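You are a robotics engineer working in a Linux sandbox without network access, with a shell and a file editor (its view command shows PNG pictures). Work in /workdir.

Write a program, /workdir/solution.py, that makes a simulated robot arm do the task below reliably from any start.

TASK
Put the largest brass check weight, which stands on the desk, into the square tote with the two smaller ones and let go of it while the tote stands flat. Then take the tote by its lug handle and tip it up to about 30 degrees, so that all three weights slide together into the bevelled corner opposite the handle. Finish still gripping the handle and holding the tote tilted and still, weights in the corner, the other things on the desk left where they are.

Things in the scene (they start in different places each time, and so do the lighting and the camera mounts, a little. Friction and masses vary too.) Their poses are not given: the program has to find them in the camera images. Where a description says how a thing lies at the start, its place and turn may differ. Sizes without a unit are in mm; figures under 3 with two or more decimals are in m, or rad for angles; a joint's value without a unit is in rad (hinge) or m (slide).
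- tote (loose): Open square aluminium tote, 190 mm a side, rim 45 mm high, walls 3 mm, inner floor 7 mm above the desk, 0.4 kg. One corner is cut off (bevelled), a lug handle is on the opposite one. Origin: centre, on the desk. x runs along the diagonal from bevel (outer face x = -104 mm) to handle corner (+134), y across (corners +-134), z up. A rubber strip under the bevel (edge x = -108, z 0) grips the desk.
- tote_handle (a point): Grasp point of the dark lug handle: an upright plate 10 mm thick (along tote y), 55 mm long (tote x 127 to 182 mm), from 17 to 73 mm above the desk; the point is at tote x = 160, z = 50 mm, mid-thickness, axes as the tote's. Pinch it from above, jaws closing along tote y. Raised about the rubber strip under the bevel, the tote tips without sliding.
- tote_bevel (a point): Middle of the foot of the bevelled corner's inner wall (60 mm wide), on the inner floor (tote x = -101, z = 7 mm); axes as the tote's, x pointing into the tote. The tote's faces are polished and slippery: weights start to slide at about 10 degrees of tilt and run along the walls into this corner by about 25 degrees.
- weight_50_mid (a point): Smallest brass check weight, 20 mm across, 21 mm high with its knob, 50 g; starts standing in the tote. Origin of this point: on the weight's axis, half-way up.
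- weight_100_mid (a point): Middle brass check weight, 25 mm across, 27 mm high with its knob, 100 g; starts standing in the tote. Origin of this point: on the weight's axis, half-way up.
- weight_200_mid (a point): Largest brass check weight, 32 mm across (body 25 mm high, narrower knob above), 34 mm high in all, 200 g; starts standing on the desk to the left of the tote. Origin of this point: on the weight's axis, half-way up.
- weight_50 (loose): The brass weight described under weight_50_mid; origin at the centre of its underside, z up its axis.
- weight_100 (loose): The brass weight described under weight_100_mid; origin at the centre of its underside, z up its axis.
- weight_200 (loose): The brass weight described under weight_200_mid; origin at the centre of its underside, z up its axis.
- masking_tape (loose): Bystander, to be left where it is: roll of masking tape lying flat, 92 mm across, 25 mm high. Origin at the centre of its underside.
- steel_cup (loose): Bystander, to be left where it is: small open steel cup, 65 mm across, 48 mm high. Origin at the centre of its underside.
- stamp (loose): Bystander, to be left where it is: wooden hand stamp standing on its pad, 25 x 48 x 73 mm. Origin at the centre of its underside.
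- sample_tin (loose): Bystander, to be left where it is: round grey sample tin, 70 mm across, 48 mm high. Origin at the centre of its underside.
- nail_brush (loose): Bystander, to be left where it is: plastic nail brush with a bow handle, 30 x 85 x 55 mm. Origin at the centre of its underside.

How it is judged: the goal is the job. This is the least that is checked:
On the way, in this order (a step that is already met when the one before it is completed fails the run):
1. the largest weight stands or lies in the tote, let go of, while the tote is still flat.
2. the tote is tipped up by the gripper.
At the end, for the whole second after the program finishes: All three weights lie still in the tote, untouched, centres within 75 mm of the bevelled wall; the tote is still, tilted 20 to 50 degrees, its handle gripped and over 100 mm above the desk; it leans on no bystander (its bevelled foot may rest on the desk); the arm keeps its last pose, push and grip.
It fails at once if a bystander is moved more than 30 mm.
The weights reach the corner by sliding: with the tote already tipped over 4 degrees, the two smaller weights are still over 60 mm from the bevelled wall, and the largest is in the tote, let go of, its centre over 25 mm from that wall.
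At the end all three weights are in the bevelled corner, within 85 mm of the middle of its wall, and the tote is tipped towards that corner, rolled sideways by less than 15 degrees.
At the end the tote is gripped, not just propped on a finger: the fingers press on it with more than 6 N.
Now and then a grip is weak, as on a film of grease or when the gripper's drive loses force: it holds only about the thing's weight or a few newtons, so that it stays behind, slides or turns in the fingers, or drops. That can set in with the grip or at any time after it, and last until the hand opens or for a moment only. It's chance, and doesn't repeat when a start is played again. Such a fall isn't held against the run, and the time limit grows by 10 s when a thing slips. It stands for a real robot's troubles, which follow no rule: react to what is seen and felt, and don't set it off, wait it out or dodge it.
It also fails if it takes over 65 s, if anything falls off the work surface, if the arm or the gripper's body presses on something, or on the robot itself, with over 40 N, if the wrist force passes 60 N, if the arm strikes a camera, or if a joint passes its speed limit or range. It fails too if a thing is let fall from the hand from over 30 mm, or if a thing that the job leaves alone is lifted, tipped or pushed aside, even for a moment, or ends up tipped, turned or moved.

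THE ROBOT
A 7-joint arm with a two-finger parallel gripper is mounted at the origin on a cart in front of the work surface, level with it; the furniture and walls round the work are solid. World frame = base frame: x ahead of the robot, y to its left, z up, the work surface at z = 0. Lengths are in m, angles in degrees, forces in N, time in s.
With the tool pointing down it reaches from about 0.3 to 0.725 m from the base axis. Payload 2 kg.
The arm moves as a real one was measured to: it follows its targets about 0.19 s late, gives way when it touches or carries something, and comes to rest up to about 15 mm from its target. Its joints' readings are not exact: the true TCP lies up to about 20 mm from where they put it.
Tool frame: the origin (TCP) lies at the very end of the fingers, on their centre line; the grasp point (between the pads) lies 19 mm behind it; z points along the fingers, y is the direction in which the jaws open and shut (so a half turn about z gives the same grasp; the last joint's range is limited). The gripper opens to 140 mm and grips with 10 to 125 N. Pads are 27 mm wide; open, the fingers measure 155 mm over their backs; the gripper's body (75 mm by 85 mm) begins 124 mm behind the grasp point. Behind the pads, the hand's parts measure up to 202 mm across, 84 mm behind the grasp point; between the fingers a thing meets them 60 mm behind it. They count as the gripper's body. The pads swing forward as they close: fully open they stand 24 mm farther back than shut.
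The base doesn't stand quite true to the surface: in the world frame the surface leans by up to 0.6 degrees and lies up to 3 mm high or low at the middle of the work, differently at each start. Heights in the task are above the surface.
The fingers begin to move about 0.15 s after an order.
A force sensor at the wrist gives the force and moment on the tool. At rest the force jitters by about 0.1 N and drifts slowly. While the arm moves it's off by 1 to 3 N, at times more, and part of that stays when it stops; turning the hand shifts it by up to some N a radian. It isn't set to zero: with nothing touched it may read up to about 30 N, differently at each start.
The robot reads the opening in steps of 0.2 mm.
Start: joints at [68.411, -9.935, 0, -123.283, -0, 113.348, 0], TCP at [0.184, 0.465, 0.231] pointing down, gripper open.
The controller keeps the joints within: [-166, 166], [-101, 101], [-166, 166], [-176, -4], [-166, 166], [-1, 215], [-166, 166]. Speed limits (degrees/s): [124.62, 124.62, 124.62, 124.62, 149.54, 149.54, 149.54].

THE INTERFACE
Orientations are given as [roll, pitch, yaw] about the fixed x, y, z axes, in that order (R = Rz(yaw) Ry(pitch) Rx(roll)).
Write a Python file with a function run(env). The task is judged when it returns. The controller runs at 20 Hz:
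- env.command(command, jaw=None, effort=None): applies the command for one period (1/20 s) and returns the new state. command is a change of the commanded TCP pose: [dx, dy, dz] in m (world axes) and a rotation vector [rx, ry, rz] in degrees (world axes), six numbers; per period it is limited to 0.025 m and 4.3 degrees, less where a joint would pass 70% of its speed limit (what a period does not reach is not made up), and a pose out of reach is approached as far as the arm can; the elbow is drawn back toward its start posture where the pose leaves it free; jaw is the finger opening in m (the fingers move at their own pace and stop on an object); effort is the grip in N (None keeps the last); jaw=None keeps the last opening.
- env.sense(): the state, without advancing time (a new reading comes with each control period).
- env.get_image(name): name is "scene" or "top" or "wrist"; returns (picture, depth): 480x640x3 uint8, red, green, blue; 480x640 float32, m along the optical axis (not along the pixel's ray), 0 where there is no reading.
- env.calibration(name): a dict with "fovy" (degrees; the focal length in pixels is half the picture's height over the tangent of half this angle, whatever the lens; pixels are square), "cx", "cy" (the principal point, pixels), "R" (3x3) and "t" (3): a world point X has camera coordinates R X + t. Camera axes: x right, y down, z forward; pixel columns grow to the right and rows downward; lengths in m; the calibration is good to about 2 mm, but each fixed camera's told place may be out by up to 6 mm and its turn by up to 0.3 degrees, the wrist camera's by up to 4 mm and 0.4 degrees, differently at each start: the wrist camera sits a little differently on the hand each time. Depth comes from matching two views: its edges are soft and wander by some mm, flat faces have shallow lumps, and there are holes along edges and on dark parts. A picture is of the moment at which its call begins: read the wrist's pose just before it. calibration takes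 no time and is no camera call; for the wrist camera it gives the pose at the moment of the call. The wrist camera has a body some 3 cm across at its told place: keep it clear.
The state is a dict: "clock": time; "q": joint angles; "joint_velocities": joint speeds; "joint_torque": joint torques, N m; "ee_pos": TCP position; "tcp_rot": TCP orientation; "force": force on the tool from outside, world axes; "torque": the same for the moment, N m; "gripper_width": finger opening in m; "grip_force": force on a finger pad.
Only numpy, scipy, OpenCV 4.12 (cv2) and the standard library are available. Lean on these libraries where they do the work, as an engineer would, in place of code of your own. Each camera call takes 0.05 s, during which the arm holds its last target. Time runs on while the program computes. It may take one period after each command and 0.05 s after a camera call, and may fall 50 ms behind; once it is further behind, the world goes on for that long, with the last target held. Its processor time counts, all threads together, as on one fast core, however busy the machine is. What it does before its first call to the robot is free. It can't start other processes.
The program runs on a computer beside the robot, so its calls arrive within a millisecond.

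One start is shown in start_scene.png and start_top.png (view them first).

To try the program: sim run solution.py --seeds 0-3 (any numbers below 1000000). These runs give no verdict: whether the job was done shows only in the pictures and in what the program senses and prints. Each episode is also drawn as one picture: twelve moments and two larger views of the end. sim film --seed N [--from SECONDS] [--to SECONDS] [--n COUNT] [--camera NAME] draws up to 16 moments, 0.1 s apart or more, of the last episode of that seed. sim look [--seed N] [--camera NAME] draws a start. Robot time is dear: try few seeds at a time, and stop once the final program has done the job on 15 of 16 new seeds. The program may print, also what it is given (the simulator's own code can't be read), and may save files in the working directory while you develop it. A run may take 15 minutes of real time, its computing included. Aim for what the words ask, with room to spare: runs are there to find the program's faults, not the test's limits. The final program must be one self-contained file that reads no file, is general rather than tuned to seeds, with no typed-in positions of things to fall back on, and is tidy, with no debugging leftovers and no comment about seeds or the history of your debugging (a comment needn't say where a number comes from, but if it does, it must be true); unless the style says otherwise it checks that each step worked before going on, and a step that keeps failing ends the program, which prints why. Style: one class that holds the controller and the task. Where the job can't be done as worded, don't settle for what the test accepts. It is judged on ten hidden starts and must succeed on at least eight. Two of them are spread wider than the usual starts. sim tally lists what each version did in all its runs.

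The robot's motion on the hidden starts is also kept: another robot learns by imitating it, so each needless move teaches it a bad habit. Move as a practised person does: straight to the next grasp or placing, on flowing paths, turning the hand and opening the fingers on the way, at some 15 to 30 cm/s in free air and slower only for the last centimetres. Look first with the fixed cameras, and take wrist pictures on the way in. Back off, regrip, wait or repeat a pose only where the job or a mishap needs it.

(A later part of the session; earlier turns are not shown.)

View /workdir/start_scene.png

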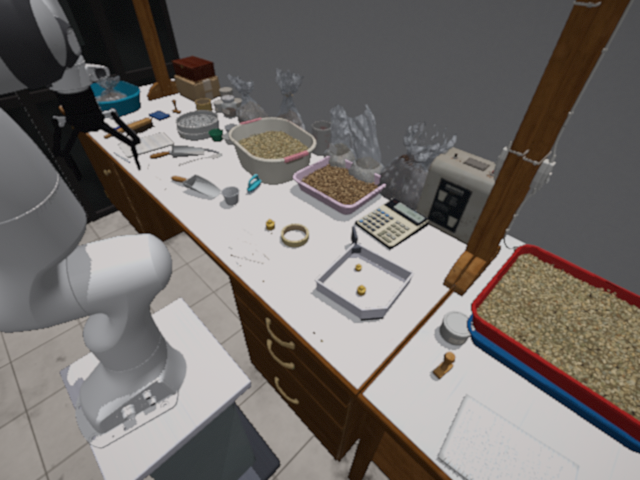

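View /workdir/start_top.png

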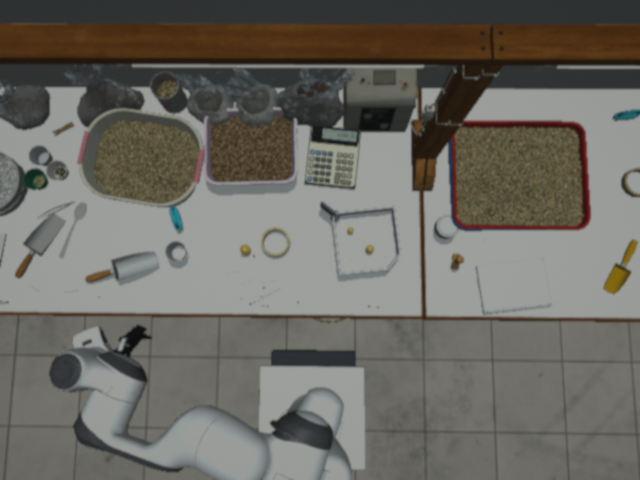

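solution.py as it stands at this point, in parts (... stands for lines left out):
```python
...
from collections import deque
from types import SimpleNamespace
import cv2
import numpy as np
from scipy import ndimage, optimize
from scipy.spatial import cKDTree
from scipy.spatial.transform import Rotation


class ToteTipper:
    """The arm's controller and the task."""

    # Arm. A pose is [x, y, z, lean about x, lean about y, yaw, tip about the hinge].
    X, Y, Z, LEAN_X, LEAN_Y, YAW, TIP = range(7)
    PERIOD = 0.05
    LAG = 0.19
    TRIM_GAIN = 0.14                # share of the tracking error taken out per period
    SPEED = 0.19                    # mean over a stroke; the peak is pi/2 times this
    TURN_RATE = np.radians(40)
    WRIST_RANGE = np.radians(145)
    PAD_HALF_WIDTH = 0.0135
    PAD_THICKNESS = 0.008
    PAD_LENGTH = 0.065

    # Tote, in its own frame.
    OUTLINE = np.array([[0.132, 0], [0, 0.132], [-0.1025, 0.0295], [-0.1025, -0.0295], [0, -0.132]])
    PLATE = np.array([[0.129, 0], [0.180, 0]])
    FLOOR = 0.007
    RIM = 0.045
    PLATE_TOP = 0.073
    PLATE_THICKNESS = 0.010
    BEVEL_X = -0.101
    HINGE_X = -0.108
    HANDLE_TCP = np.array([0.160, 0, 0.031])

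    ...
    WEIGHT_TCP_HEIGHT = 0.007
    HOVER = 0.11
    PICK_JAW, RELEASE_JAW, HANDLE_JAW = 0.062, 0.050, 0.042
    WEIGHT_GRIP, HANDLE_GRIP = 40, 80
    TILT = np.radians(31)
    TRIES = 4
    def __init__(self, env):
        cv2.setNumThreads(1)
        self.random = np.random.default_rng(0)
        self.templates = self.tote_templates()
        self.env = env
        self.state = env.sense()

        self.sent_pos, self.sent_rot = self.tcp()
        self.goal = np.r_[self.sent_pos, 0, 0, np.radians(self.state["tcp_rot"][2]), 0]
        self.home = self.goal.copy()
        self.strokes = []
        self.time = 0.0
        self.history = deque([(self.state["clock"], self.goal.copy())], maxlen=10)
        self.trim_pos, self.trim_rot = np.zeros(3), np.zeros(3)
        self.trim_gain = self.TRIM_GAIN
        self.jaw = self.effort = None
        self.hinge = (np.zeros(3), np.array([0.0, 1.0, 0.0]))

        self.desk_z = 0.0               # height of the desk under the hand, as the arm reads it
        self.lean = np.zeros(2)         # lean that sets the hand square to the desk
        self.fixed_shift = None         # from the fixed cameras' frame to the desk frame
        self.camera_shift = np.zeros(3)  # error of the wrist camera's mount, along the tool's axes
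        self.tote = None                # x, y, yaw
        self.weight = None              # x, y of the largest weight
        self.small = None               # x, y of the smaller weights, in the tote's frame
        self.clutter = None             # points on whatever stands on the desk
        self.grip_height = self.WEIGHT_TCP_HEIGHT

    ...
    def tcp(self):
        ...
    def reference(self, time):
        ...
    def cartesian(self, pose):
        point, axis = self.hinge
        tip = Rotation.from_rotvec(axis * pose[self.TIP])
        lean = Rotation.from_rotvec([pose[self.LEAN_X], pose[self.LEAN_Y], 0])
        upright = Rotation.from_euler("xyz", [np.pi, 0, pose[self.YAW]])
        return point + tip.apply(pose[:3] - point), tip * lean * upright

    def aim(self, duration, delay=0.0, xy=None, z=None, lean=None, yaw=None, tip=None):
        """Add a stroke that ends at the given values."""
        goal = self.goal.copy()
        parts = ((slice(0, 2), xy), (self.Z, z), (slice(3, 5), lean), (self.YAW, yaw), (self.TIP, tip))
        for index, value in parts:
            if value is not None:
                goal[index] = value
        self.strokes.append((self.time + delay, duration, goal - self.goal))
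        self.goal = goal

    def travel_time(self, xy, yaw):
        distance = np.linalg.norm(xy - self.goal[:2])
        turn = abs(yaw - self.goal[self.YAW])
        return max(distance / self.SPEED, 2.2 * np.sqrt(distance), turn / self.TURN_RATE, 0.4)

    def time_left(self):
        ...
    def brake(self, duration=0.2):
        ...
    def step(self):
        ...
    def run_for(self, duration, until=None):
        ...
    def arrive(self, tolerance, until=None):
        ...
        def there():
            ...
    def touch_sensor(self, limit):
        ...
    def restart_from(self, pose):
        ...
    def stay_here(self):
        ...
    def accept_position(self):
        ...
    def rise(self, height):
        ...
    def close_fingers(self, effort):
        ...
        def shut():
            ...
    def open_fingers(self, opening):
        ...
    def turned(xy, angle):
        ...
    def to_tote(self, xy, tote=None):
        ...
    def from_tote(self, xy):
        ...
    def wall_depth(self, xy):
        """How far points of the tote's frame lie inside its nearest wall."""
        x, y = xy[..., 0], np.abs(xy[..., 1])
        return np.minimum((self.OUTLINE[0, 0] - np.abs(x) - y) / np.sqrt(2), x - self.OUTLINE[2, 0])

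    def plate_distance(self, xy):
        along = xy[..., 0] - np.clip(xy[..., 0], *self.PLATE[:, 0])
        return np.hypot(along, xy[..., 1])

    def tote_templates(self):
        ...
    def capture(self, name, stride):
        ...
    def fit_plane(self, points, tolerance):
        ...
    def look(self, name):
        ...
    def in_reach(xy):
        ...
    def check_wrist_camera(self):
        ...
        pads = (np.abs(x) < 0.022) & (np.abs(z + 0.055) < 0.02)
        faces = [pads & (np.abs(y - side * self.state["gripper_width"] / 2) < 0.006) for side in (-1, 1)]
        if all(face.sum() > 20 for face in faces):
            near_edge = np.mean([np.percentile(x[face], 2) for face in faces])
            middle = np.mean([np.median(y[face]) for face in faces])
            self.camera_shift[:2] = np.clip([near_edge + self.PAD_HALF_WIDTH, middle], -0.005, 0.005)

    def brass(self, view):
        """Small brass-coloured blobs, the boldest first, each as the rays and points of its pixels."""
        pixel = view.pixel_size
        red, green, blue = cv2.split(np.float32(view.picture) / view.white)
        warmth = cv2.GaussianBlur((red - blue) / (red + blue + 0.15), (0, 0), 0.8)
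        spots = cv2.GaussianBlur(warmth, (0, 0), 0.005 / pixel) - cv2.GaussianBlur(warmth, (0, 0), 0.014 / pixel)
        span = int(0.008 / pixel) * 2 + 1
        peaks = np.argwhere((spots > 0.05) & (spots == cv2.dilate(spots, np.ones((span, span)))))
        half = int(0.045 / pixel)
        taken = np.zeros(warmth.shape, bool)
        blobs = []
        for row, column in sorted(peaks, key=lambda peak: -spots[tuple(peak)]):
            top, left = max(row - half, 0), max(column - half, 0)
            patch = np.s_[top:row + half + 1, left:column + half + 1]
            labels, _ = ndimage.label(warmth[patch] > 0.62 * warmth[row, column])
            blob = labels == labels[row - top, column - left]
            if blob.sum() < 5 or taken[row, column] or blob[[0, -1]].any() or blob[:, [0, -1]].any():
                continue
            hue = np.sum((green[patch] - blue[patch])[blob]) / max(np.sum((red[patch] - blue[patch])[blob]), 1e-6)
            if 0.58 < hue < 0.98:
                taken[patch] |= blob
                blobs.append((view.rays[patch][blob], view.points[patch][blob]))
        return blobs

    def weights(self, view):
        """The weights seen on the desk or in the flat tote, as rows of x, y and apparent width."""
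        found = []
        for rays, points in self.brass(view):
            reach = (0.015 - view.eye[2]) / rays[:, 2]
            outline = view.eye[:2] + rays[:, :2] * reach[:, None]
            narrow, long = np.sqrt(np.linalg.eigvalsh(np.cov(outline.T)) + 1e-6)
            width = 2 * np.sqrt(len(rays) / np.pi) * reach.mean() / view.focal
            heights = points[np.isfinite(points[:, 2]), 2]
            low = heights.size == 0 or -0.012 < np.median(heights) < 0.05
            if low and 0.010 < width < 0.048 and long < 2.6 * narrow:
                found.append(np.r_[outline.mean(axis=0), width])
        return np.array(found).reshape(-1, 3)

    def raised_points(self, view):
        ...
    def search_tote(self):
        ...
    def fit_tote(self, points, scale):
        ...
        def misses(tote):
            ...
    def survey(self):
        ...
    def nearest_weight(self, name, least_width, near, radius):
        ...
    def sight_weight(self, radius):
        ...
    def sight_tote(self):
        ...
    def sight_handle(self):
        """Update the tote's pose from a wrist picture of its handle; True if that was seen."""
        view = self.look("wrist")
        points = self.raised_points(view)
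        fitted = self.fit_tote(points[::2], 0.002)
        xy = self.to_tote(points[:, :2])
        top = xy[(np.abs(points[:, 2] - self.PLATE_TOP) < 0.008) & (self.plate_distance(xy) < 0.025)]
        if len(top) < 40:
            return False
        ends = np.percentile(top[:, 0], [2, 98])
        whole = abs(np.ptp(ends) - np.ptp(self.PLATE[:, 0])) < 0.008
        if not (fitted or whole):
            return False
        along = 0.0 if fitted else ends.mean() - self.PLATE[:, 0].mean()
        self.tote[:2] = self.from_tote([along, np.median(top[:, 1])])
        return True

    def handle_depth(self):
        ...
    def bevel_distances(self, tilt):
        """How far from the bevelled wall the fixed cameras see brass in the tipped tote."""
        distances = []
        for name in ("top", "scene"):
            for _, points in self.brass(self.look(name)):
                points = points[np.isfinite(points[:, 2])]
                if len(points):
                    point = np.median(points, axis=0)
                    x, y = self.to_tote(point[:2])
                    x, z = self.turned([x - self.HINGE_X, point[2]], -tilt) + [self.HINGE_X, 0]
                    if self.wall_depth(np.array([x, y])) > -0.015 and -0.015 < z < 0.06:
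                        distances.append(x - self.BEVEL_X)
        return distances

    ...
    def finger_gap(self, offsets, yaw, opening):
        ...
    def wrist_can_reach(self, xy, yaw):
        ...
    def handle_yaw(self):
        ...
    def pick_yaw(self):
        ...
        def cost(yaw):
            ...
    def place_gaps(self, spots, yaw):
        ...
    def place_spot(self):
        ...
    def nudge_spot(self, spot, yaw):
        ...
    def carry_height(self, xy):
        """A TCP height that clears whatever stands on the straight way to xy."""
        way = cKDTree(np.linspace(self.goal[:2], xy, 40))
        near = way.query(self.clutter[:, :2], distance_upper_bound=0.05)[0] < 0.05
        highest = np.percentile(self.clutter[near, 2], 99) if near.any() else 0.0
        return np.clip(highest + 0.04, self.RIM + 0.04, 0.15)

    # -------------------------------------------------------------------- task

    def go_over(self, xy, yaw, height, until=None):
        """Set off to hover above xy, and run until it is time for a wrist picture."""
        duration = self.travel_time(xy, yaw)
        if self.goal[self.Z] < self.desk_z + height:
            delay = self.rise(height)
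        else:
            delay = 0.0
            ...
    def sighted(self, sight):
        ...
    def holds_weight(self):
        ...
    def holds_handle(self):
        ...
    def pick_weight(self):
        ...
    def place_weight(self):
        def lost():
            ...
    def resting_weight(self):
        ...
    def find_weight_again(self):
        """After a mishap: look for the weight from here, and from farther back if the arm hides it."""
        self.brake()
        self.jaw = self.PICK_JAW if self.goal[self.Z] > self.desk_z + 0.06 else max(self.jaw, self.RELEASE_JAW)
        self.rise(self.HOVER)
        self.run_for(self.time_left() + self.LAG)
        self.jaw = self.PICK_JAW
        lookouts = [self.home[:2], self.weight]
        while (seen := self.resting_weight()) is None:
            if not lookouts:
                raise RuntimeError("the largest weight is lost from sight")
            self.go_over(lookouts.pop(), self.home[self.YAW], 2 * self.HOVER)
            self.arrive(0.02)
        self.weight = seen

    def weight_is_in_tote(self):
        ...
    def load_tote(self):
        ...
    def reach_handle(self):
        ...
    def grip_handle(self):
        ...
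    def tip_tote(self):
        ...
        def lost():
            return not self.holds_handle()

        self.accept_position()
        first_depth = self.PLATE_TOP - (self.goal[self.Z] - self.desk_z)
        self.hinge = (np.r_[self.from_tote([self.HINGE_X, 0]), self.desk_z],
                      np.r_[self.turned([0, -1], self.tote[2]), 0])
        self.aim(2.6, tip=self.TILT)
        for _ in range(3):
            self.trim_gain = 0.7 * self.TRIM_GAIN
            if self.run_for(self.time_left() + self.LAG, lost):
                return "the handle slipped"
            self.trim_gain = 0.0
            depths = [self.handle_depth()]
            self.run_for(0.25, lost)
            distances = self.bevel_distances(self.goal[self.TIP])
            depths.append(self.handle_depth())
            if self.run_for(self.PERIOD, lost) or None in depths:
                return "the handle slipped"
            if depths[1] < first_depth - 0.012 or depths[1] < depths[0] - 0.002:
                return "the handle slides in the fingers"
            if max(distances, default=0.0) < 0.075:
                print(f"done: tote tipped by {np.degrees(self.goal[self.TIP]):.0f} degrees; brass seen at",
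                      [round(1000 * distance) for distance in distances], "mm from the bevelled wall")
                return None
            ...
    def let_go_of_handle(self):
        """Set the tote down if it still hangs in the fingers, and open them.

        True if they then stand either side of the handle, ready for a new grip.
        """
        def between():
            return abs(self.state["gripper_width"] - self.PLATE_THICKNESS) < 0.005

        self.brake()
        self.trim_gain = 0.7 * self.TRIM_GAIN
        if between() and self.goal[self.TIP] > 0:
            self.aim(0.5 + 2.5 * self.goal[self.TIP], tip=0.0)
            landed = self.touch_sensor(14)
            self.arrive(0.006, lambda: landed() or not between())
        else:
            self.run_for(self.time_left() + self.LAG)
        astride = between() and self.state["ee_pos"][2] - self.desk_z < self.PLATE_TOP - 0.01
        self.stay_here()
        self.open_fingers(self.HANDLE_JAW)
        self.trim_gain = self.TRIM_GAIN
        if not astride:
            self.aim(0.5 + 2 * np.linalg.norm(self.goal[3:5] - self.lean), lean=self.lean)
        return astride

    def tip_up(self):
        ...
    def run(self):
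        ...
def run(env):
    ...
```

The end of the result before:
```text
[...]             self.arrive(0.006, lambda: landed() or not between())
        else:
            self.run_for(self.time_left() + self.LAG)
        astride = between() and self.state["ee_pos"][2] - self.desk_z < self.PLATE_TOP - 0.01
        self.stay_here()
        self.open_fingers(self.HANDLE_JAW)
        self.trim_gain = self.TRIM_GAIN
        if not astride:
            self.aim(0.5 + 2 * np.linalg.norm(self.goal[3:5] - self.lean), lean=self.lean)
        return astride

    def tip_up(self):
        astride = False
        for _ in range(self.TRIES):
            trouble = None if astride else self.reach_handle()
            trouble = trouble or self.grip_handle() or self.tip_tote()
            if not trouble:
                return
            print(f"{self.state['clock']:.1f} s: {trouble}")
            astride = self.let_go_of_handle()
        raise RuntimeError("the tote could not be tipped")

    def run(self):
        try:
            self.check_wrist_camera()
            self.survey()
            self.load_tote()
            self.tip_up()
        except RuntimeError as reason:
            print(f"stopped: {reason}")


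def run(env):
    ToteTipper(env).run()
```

```bash
cd /workdir; python3 - <<'E'
s=open('solution.py').read()
def sub(a,b):
    global s
    assert s.count(a)==1,(a,s.count(a)); s=s.replace(a,b)
sub("X, Y, Z, LEAN_X, LEAN_Y, YAW, TIP = range(7)","XY, Z, LEAN, YAW, TIP = slice(0, 2), 2, slice(3, 5), 5, 6")
sub("[pose[self.LEAN_X], pose[self.LEAN_Y], 0]","np.r_[pose[self.LEAN], 0]")
sub("((slice(0, 2), xy), (self.Z, z), (slice(3, 5), lean)","((self.XY, xy), (self.Z, z), (self.LEAN, lean)")
s=s.replace("pose[3:5]","pose[self.LEAN]").replace("self.goal[3:5]","self.goal[self.LEAN]").replace("self.goal[:2]","self.goal[self.XY]").replace("self.home[:2]","self.home[self.XY]")
sub("""    # Tote, in its own frame.
    OUTLINE = np.array([[0.132, 0], [0, 0.132], [-0.1025, 0.0295], [-0.1025, -0.0295], [0, -0.132]])
    PLATE = np.array([[0.129, 0], [0.180, 0]])
""","""    # Tote, in its own frame.
    CORNER = 0.132                  # from the centre, at mid-wall
    PLATE_ENDS = np.array([0.129, 0.180])  # x range of the flat top of the handle
    WALL = 0.003
""")
sub("(self.OUTLINE[0, 0] - np.abs(x) - y) / np.sqrt(2), x - self.OUTLINE[2, 0])","(self.CORNER - np.abs(x) - y) / np.sqrt(2), x - self.BEVEL_X + self.WALL / 2)")
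s=s.replace("self.PLATE[:, 0]","self.PLATE_ENDS")
sub("        self.hinge = (np.zeros(3), np.array([0.0, 1.0, 0.0]))","        self.hinge = (np.zeros(3), np.array([0.0, 1.0, 0.0]))  # a point on it, and its direction")
sub("        self.grip_height = self.WEIGHT_TCP_HEIGHT\n","        self.grip_height = None         # of the TCP above the held weight's underside\n")
sub("""    # -------------------------------------------------------------------- task
""","""    # -------------------------------------------------------------------- task
    # A step returns None if it worked, or else says what went wrong.
""")
sub("""                print(f"done: tote tipped by {np.degrees(self.goal[self.TIP]):.0f} degrees; brass seen at",
                      [round(1000 * distance) for distance in distances], "mm from the bevelled wall")
""","""                seen = f"within {1000 * max(distances):.0f} mm of the bevel" if distances else "nowhere: corner hidden"
                print(f"done: tote tipped by {np.degrees(self.goal[self.TIP]):.0f} degrees, brass seen {seen}")
""")
open('solution.py','w').write(s)
E
awk 'length>120' solution.py; sim run solution.py --seeds 100-107
```

```text
seed 100: ran (16.28 s, 0.08 s of it while the program computed)
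  peaks (forces smoothed over 0.04 s; joint_speed as a share of its limit): {'wrist_N': 9.49, 'joint_speed': 0.22}
  printed:
    done: tote tipped by 31 degrees, brass seen within 34 mm of the bevel
seed 101: ran (17.1 s, 0.1 s of it while the program computed)
  peaks (forces smoothed over 0.04 s; joint_speed as a share of its limit): {'wrist_N': 9.33, 'joint_speed': 0.28}
  printed:
    done: tote tipped by 31 degrees, brass seen within 29 mm of the bevel
seed 102: ran (15.33 s, 0.08 s of it while the program computed)
  peaks (forces smoothed over 0.04 s; joint_speed as a share of its limit): {'wrist_N': 9.47, 'joint_speed': 0.4}
  printed:
    done: tote tipped by 31 degrees, brass seen within 25 mm of the bevel
seed 103: ran (15.12 s, 0.07 s of it while the program computed)
  peaks (forces smoothed over 0.04 s; joint_speed as a share of its limit): {'wrist_N': 7.56, 'joint_speed': 0.26}
  printed:
    done: tote tipped by 31 degrees, brass seen within 28 mm of the bevel
seed 104: ran (16.02 s, 0.07 s of it while the program computed)
  peaks (forces smoothed over 0.04 s; joint_speed as a share of its limit): {'wrist_N': 8.06, 'joint_speed': 0.31}
  printed:
    done: tote tipped by 31 degrees, brass seen within 34 mm of the bevel
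seed 105: ran (15.49 s, 0.09 s of it while the program computed)
  peaks (forces smoothed over 0.04 s; joint_speed as a share of its limit): {'wrist_N': 7.08, 'joint_speed': 0.32}
  printed:
    done: tote tipped by 31 degrees, brass seen within 17 mm of the bevel
seed 106: ran (19.38 s, 0.08 s of it while the program computed)
  peaks (forces smoothed over 0.04 s; joint_speed as a share of its limit): {'wrist_N': 7.91, 'joint_speed': 0.27}
  printed:
    4.8 s: the weight slipped out
    done: tote tipped by 31 degrees, brass seen within 24 mm of the bevel
seed 107: ran (15.44 s, 0.09 s of it while the program computed)
  peaks (forces smoothed over 0.04 s; joint_speed as a share of its limit): {'wrist_N': 6.87, 'joint_speed': 0.25}
  printed:
    done: tote tipped by 31 degrees, brass seen within 9 mm of the bevel
seed 100 drawn, picture: /workdir/pics/film_32_100.png
seed 101 drawn, picture: /workdir/pics/film_32_101.png
seed 102 drawn, picture: /workdir/pics/film_32_102.png
seed 103 drawn, picture: /workdir/pics/film_32_103.png
seed 104 drawn, picture: /workdir/pics/film_32_104.png
seed 105 drawn, picture: /workdir/pics/film_32_105.png
seed 106 drawn, picture: /workdir/pics/film_32_106.png
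seed 107 drawn, picture: /workdir/pics/film_32_107.png
8 run
```

```bash
cd /workdir; sim film --seed 100 --from 0 --to 16.2 --n 2 --camera scene; python3 -c "
import cv2,glob
for f in glob.glob('pics/part*100.png'): print(f,cv2.imread(f).shape)"
cat > chk.py <<'E'
import cv2,glob,sys,numpy as np
o=[]
for s in sys.argv[1:]:
    im=cv2.imread(sorted(glob.glob(f'pics/film_*_{s}.png'))[-1])
    z=lambda a:cv2.resize(a[55:195,85:235],None,fx=3.1,fy=3.1,interpolation=cv2.INTER_CUBIC)
    p=np.hstack([z(im[:225,:300]),z(im[450:675,900:])]); cv2.putText(p,s,(5,25),0,.9,(0,0,255),2); o.append(p)
cv2.imwrite('m.png',np.vstack([np.hstack(o[i:i+2]) for i in range(0,len(o),2)]))
E
python3 chk.py 100 101 102 103 104 105 106 107
```

View /workdir/m.png

```text
picture: /workdir/pics/part_1_100.png
pics/part_1_100.png (450, 1200, 3)
```

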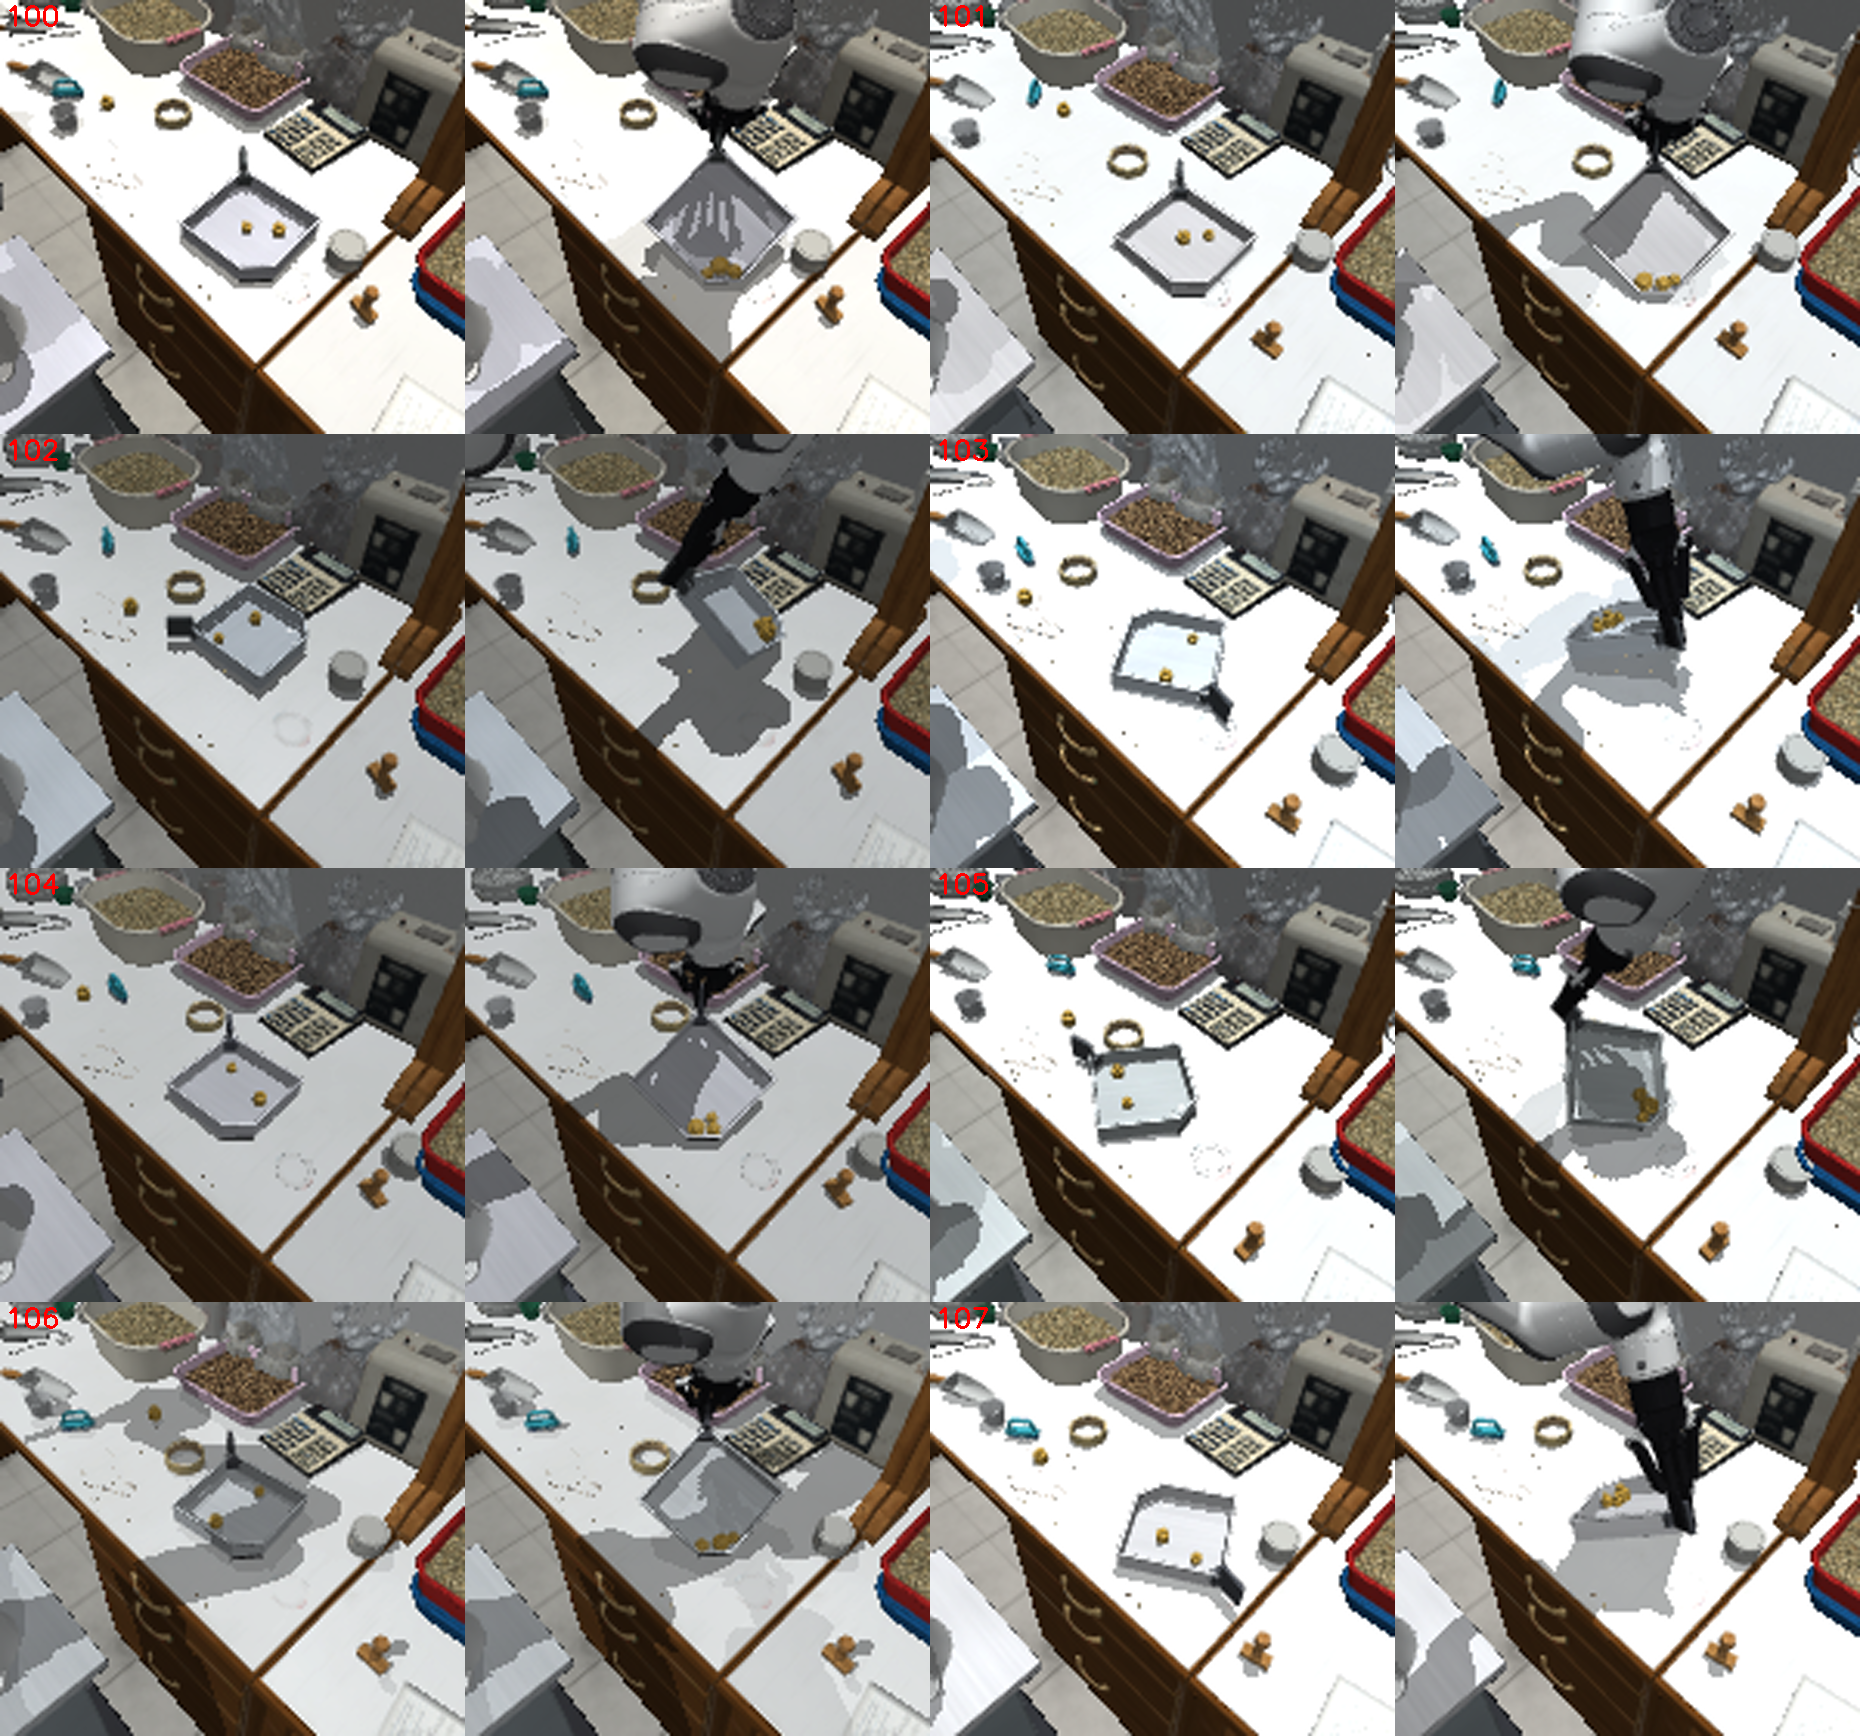

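```bash
cd /workdir; sim run solution.py --seeds 108-115 | grep -v drawn; python3 chk.py 108 109 110 111 112 113 114 115
```

View /workdir/m.png

```text
seed 108: ran (17.64 s, 0.09 s of it while the program computed)
  peaks (forces smoothed over 0.04 s; joint_speed as a share of its limit): {'wrist_N': 8.5, 'joint_speed': 0.46}
  printed:
    11.3 s: the handle slipped
    done: tote tipped by 31 degrees, brass seen nowhere: corner hidden
seed 109: ran (14.54 s, 0.09 s of it while the program computed)
  peaks (forces smoothed over 0.04 s; joint_speed as a share of its limit): {'wrist_N': 7.87, 'joint_speed': 0.6}
  printed:
    done: tote tipped by 31 degrees, brass seen within 6 mm of the bevel
seed 110: ran (17.24 s, 0.09 s of it while the program computed)
  peaks (forces smoothed over 0.04 s; joint_speed as a share of its limit): {'wrist_N': 6.49, 'joint_speed': 0.27}
  printed:
    done: tote tipped by 31 degrees, brass seen within 39 mm of the bevel
seed 111: ran (15.3 s, 0.1 s of it while the program computed)
  peaks (forces smoothed over 0.04 s; joint_speed as a share of its limit): {'wrist_N': 6.94, 'joint_speed': 0.54}
  printed:
    done: tote tipped by 31 degrees, brass seen within 11 mm of the bevel
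seed 112: ran (15.09 s, 0.09 s of it while the program computed)
  peaks (forces smoothed over 0.04 s; joint_speed as a share of its limit): {'wrist_N': 8.26, 'joint_speed': 0.47}
  printed:
    done: tote tipped by 31 degrees, brass seen within 14 mm of the bevel
seed 113: ran (15.03 s, 0.08 s of it while the program computed)
  peaks (forces smoothed over 0.04 s; joint_speed as a share of its limit): {'wrist_N': 7.14, 'joint_speed': 0.37}
  printed:
    done: tote tipped by 31 degrees, brass seen within 11 mm of the bevel
seed 114: ran (15.77 s, 0.07 s of it while the program computed)
  peaks (forces smoothed over 0.04 s; joint_speed as a share of its limit): {'wrist_N': 7.62, 'joint_speed': 0.29}
  printed:
    done: tote tipped by 31 degrees, brass seen within 31 mm of the bevel
seed 115: ran (15.48 s, 0.08 s of it while the program computed)
  peaks (forces smoothed over 0.04 s; joint_speed as a share of its limit): {'wrist_N': 10.54, 'joint_speed': 0.26}
  printed:
    done: tote tipped by 31 degrees, brass seen nowhere: corner hidden
8 run
```

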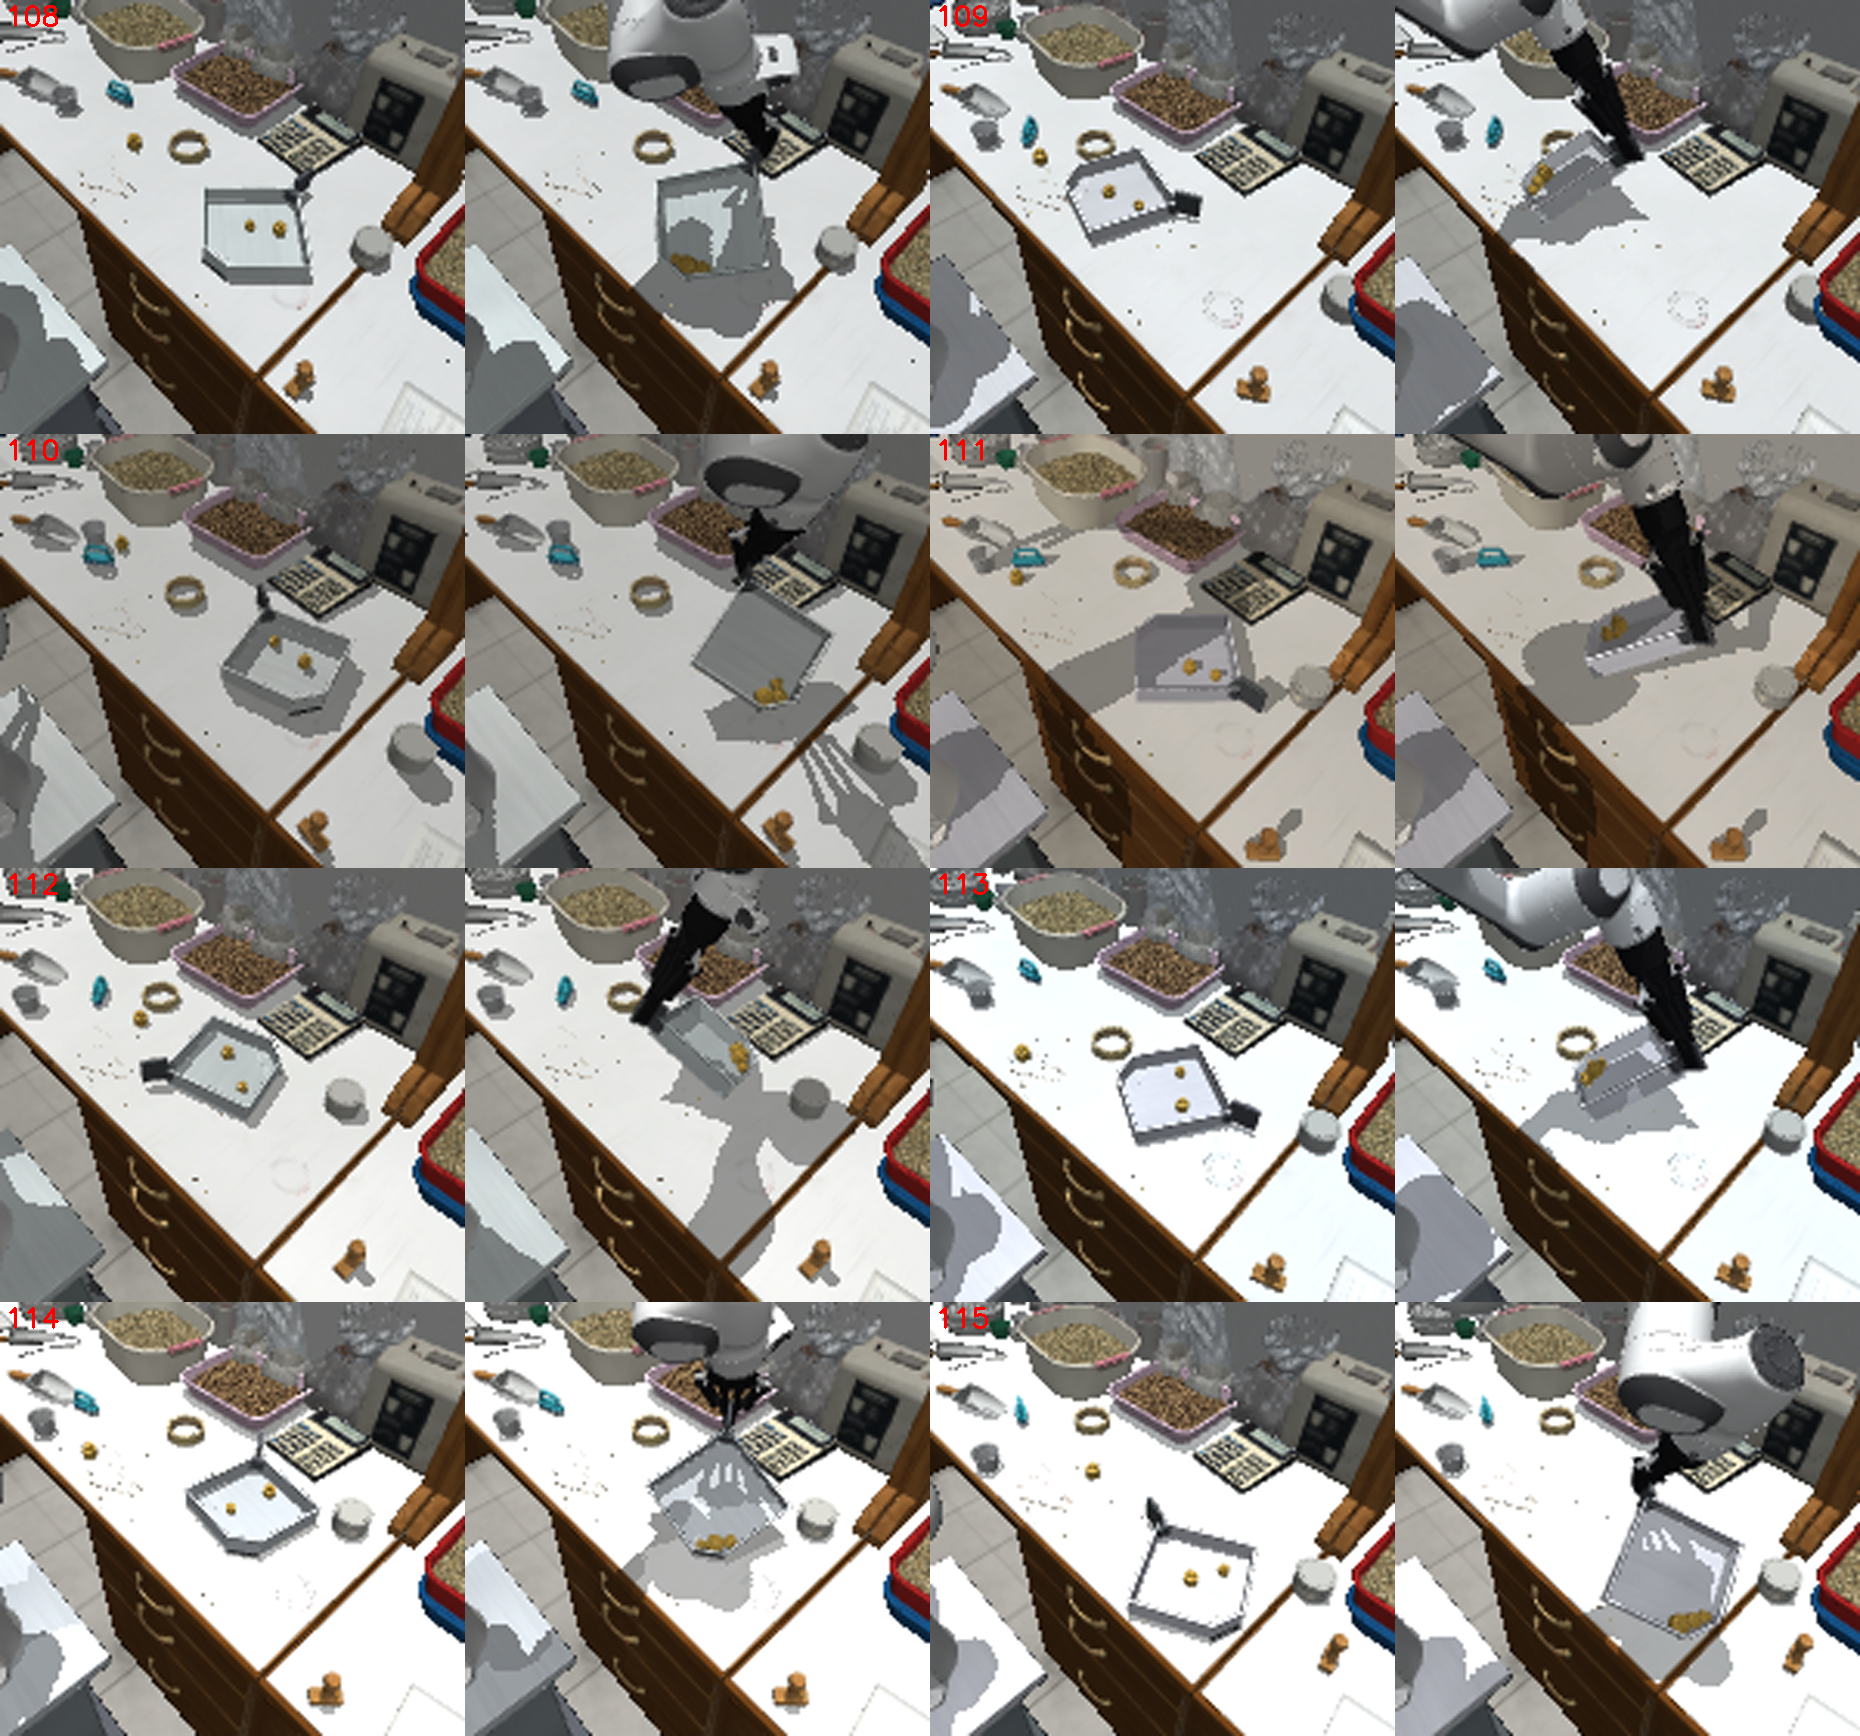

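```bash
cd /workdir; sim film --seed 108 --from 10.6 --to 14 --n 8 --camera wrist; sim film --seed 106 --from 3.8 --to 5.9 --n 8 --camera wrist; python3 -c "
import cv2,glob,numpy as np
cv2.imwrite('m.png',np.vstack([cv2.imread(sorted(glob.glob('pics/part_*_%d.png'%s))[-1]) for s in (108,106)]))"
python3 - <<'E'
s=open('solution.py').read()
def sub(a,b):
    global s
    assert s.count(a)==1,(a,s.count(a)); s=s.replace(a,b)
sub("    def brass(self, view):","    def brass(self, view, extent):")
sub('"""Small brass-coloured blobs, the boldest first, each as the rays and points of its pixels."""','"""Brass-coloured blobs of at most this radius, the boldest first, each as its pixels\' rays and points."""')
sub("half = int(0.045 / pixel)","half = int(extent / pixel)")
sub("in self.brass(view):","in self.brass(view, 0.045):")
sub("self.brass(self.look(name)):","self.brass(self.look(name), 0.085):")
sub('''                seen = f"within {1000 * max(distances):.0f} mm of the bevel" if distances else "nowhere: corner hidden"
                print(f"done: tote tipped by {np.degrees(self.goal[self.TIP]):.0f} degrees, brass seen {seen}")
''','''                seen = f"brass seen {1000 * max(distances):.0f} mm from the bevel" if distances else "weights not seen"
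                print(f"done: tote tipped by {np.degrees(self.goal[self.TIP]):.0f} degrees, {seen}")
''')
open('solution.py','w').write(s)
E
awk 'length>120' solution.py; sim run solution.py --seeds 108,115 || sim run solution.py --seeds 108; sim tally
```

View /workdir/m.png

```text
picture: /workdir/pics/part_2_108.png
picture: /workdir/pics/part_3_106.png
seed 108: ran (15.67 s, 0.07 s of it while the program computed)
  peaks (forces smoothed over 0.04 s; joint_speed as a share of its limit): {'wrist_N': 8.46, 'joint_speed': 0.46}
  printed:
    done: tote tipped by 31 degrees, brass seen 19 mm from the bevel
seed 115: ran (15.49 s, 0.09 s of it while the program computed)
  peaks (forces smoothed over 0.04 s; joint_speed as a share of its limit): {'wrist_N': 10.25, 'joint_speed': 0.26}
  printed:
    done: tote tipped by 31 degrees, brass seen 21 mm from the bevel
seed 108 drawn, picture: /workdir/pics/film_42_108.png
seed 115 drawn, picture: /workdir/pics/film_42_115.png
2 run
version 1, grab.py: 10 runs, on seeds 0-9; peak wrist force 0 N, highest fall 0 mm, largest shift of a thing to be left alone 0 mm
version 2, dyn.py: 1 runs, on seeds 0; peak wrist force 1 N, highest fall 0 mm, largest shift of a thing to be left alone 0 mm
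version 3, dev.py: 1 runs, on seeds 0; peak wrist force 8 N, highest fall 3 mm, largest shift of a thing to be left alone 0 mm
version 4, dev.py: 4 runs, on seeds 0-3; peak wrist force 11 N, highest fall 3 mm, largest shift of a thing to be left alone 0 mm
version 5, dev.py: 4 runs, on seeds 3-6; peak wrist force 9 N, highest fall 2 mm, largest shift of a thing to be left alone 0 mm
version 6, devf.py: 2 runs, on seeds 7-8; peak wrist force 5 N, highest fall 29 mm, largest shift of a thing to be left alone 0 mm
version 7, devf.py: 2 runs, on seeds 9-10; peak wrist force 7 N, highest fall 67 mm, largest shift of a thing to be left alone 0 mm
version 8, solution.py: 16 runs, on seeds 100-115; peak wrist force 10 N, highest fall 2 mm, largest shift of a thing to be left alone 0 mm
version 9, solution.py as it stands: 2 runs, on seeds 108,115; peak wrist force 10 N, highest fall 2 mm, largest shift of a thing to be left alone 0 mm
```

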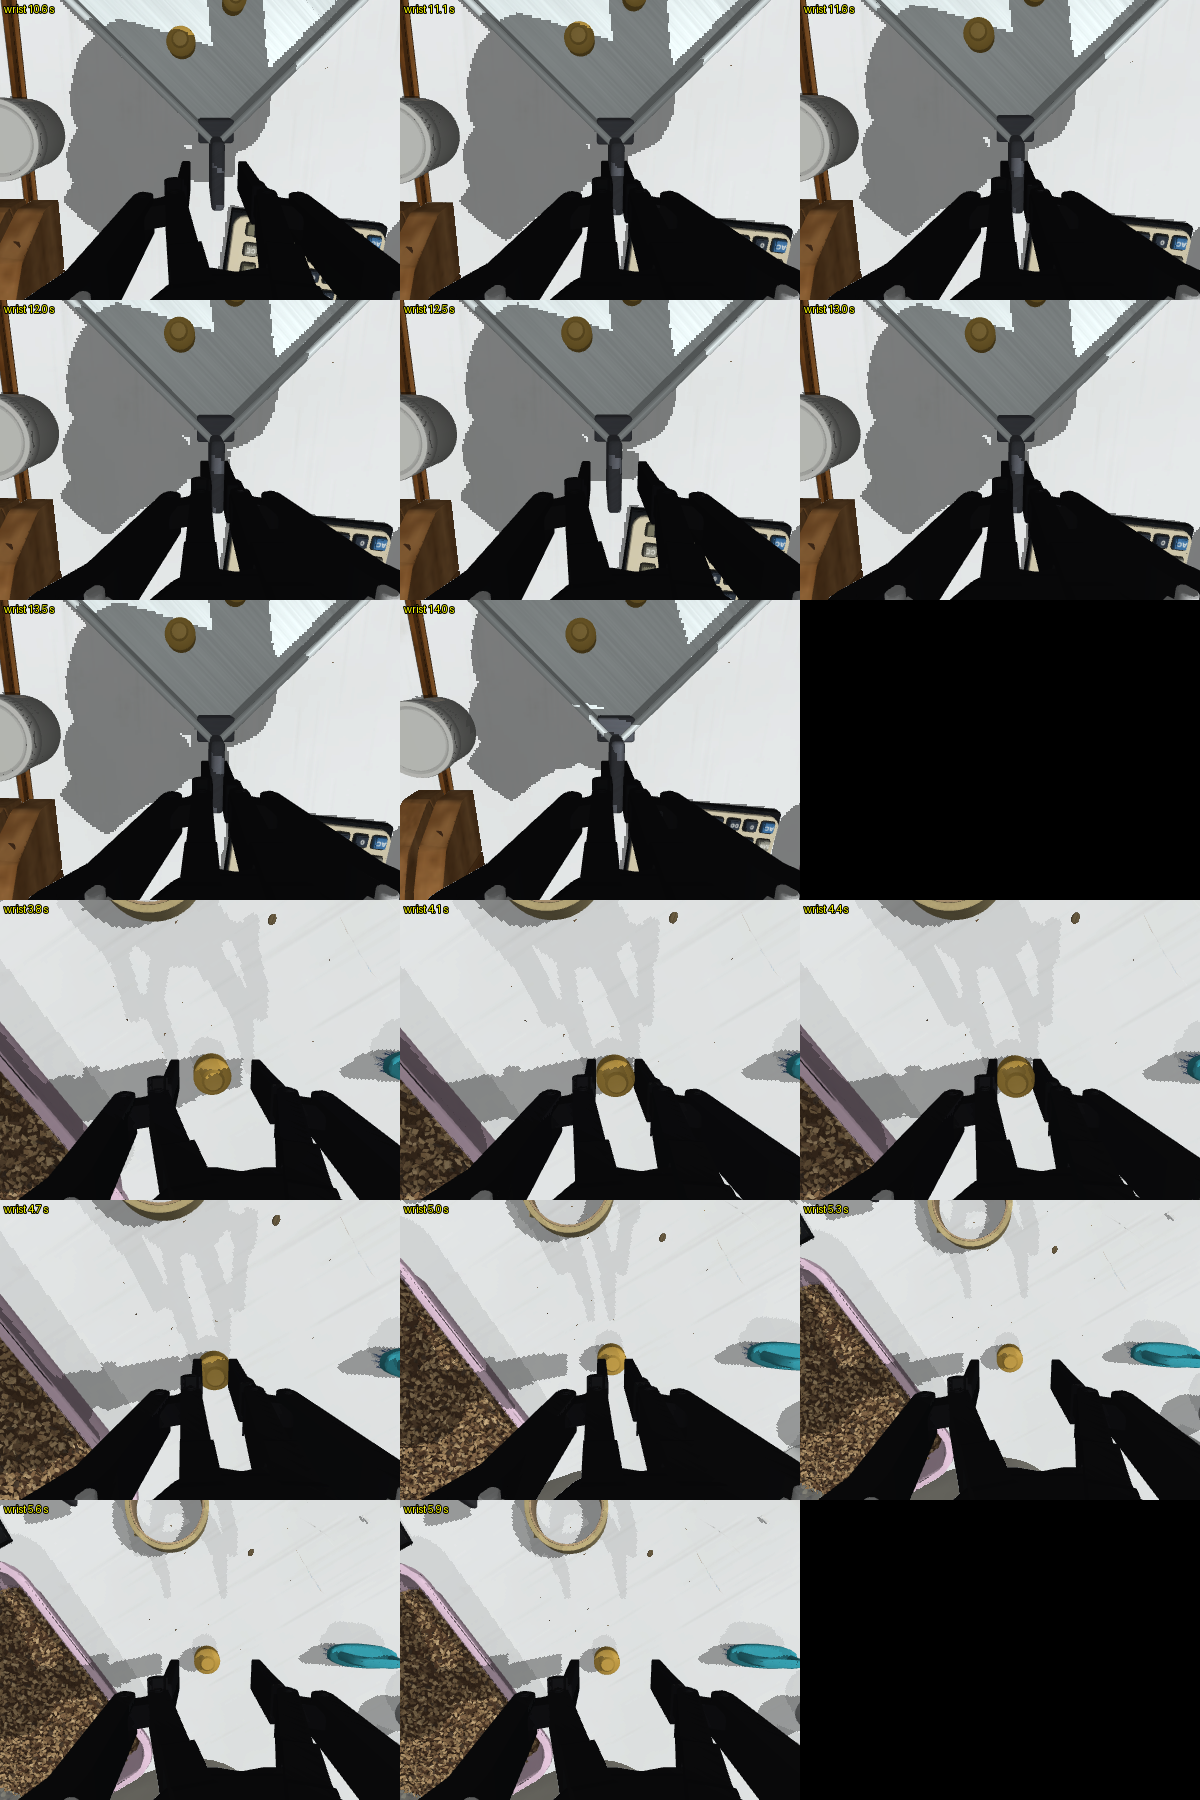

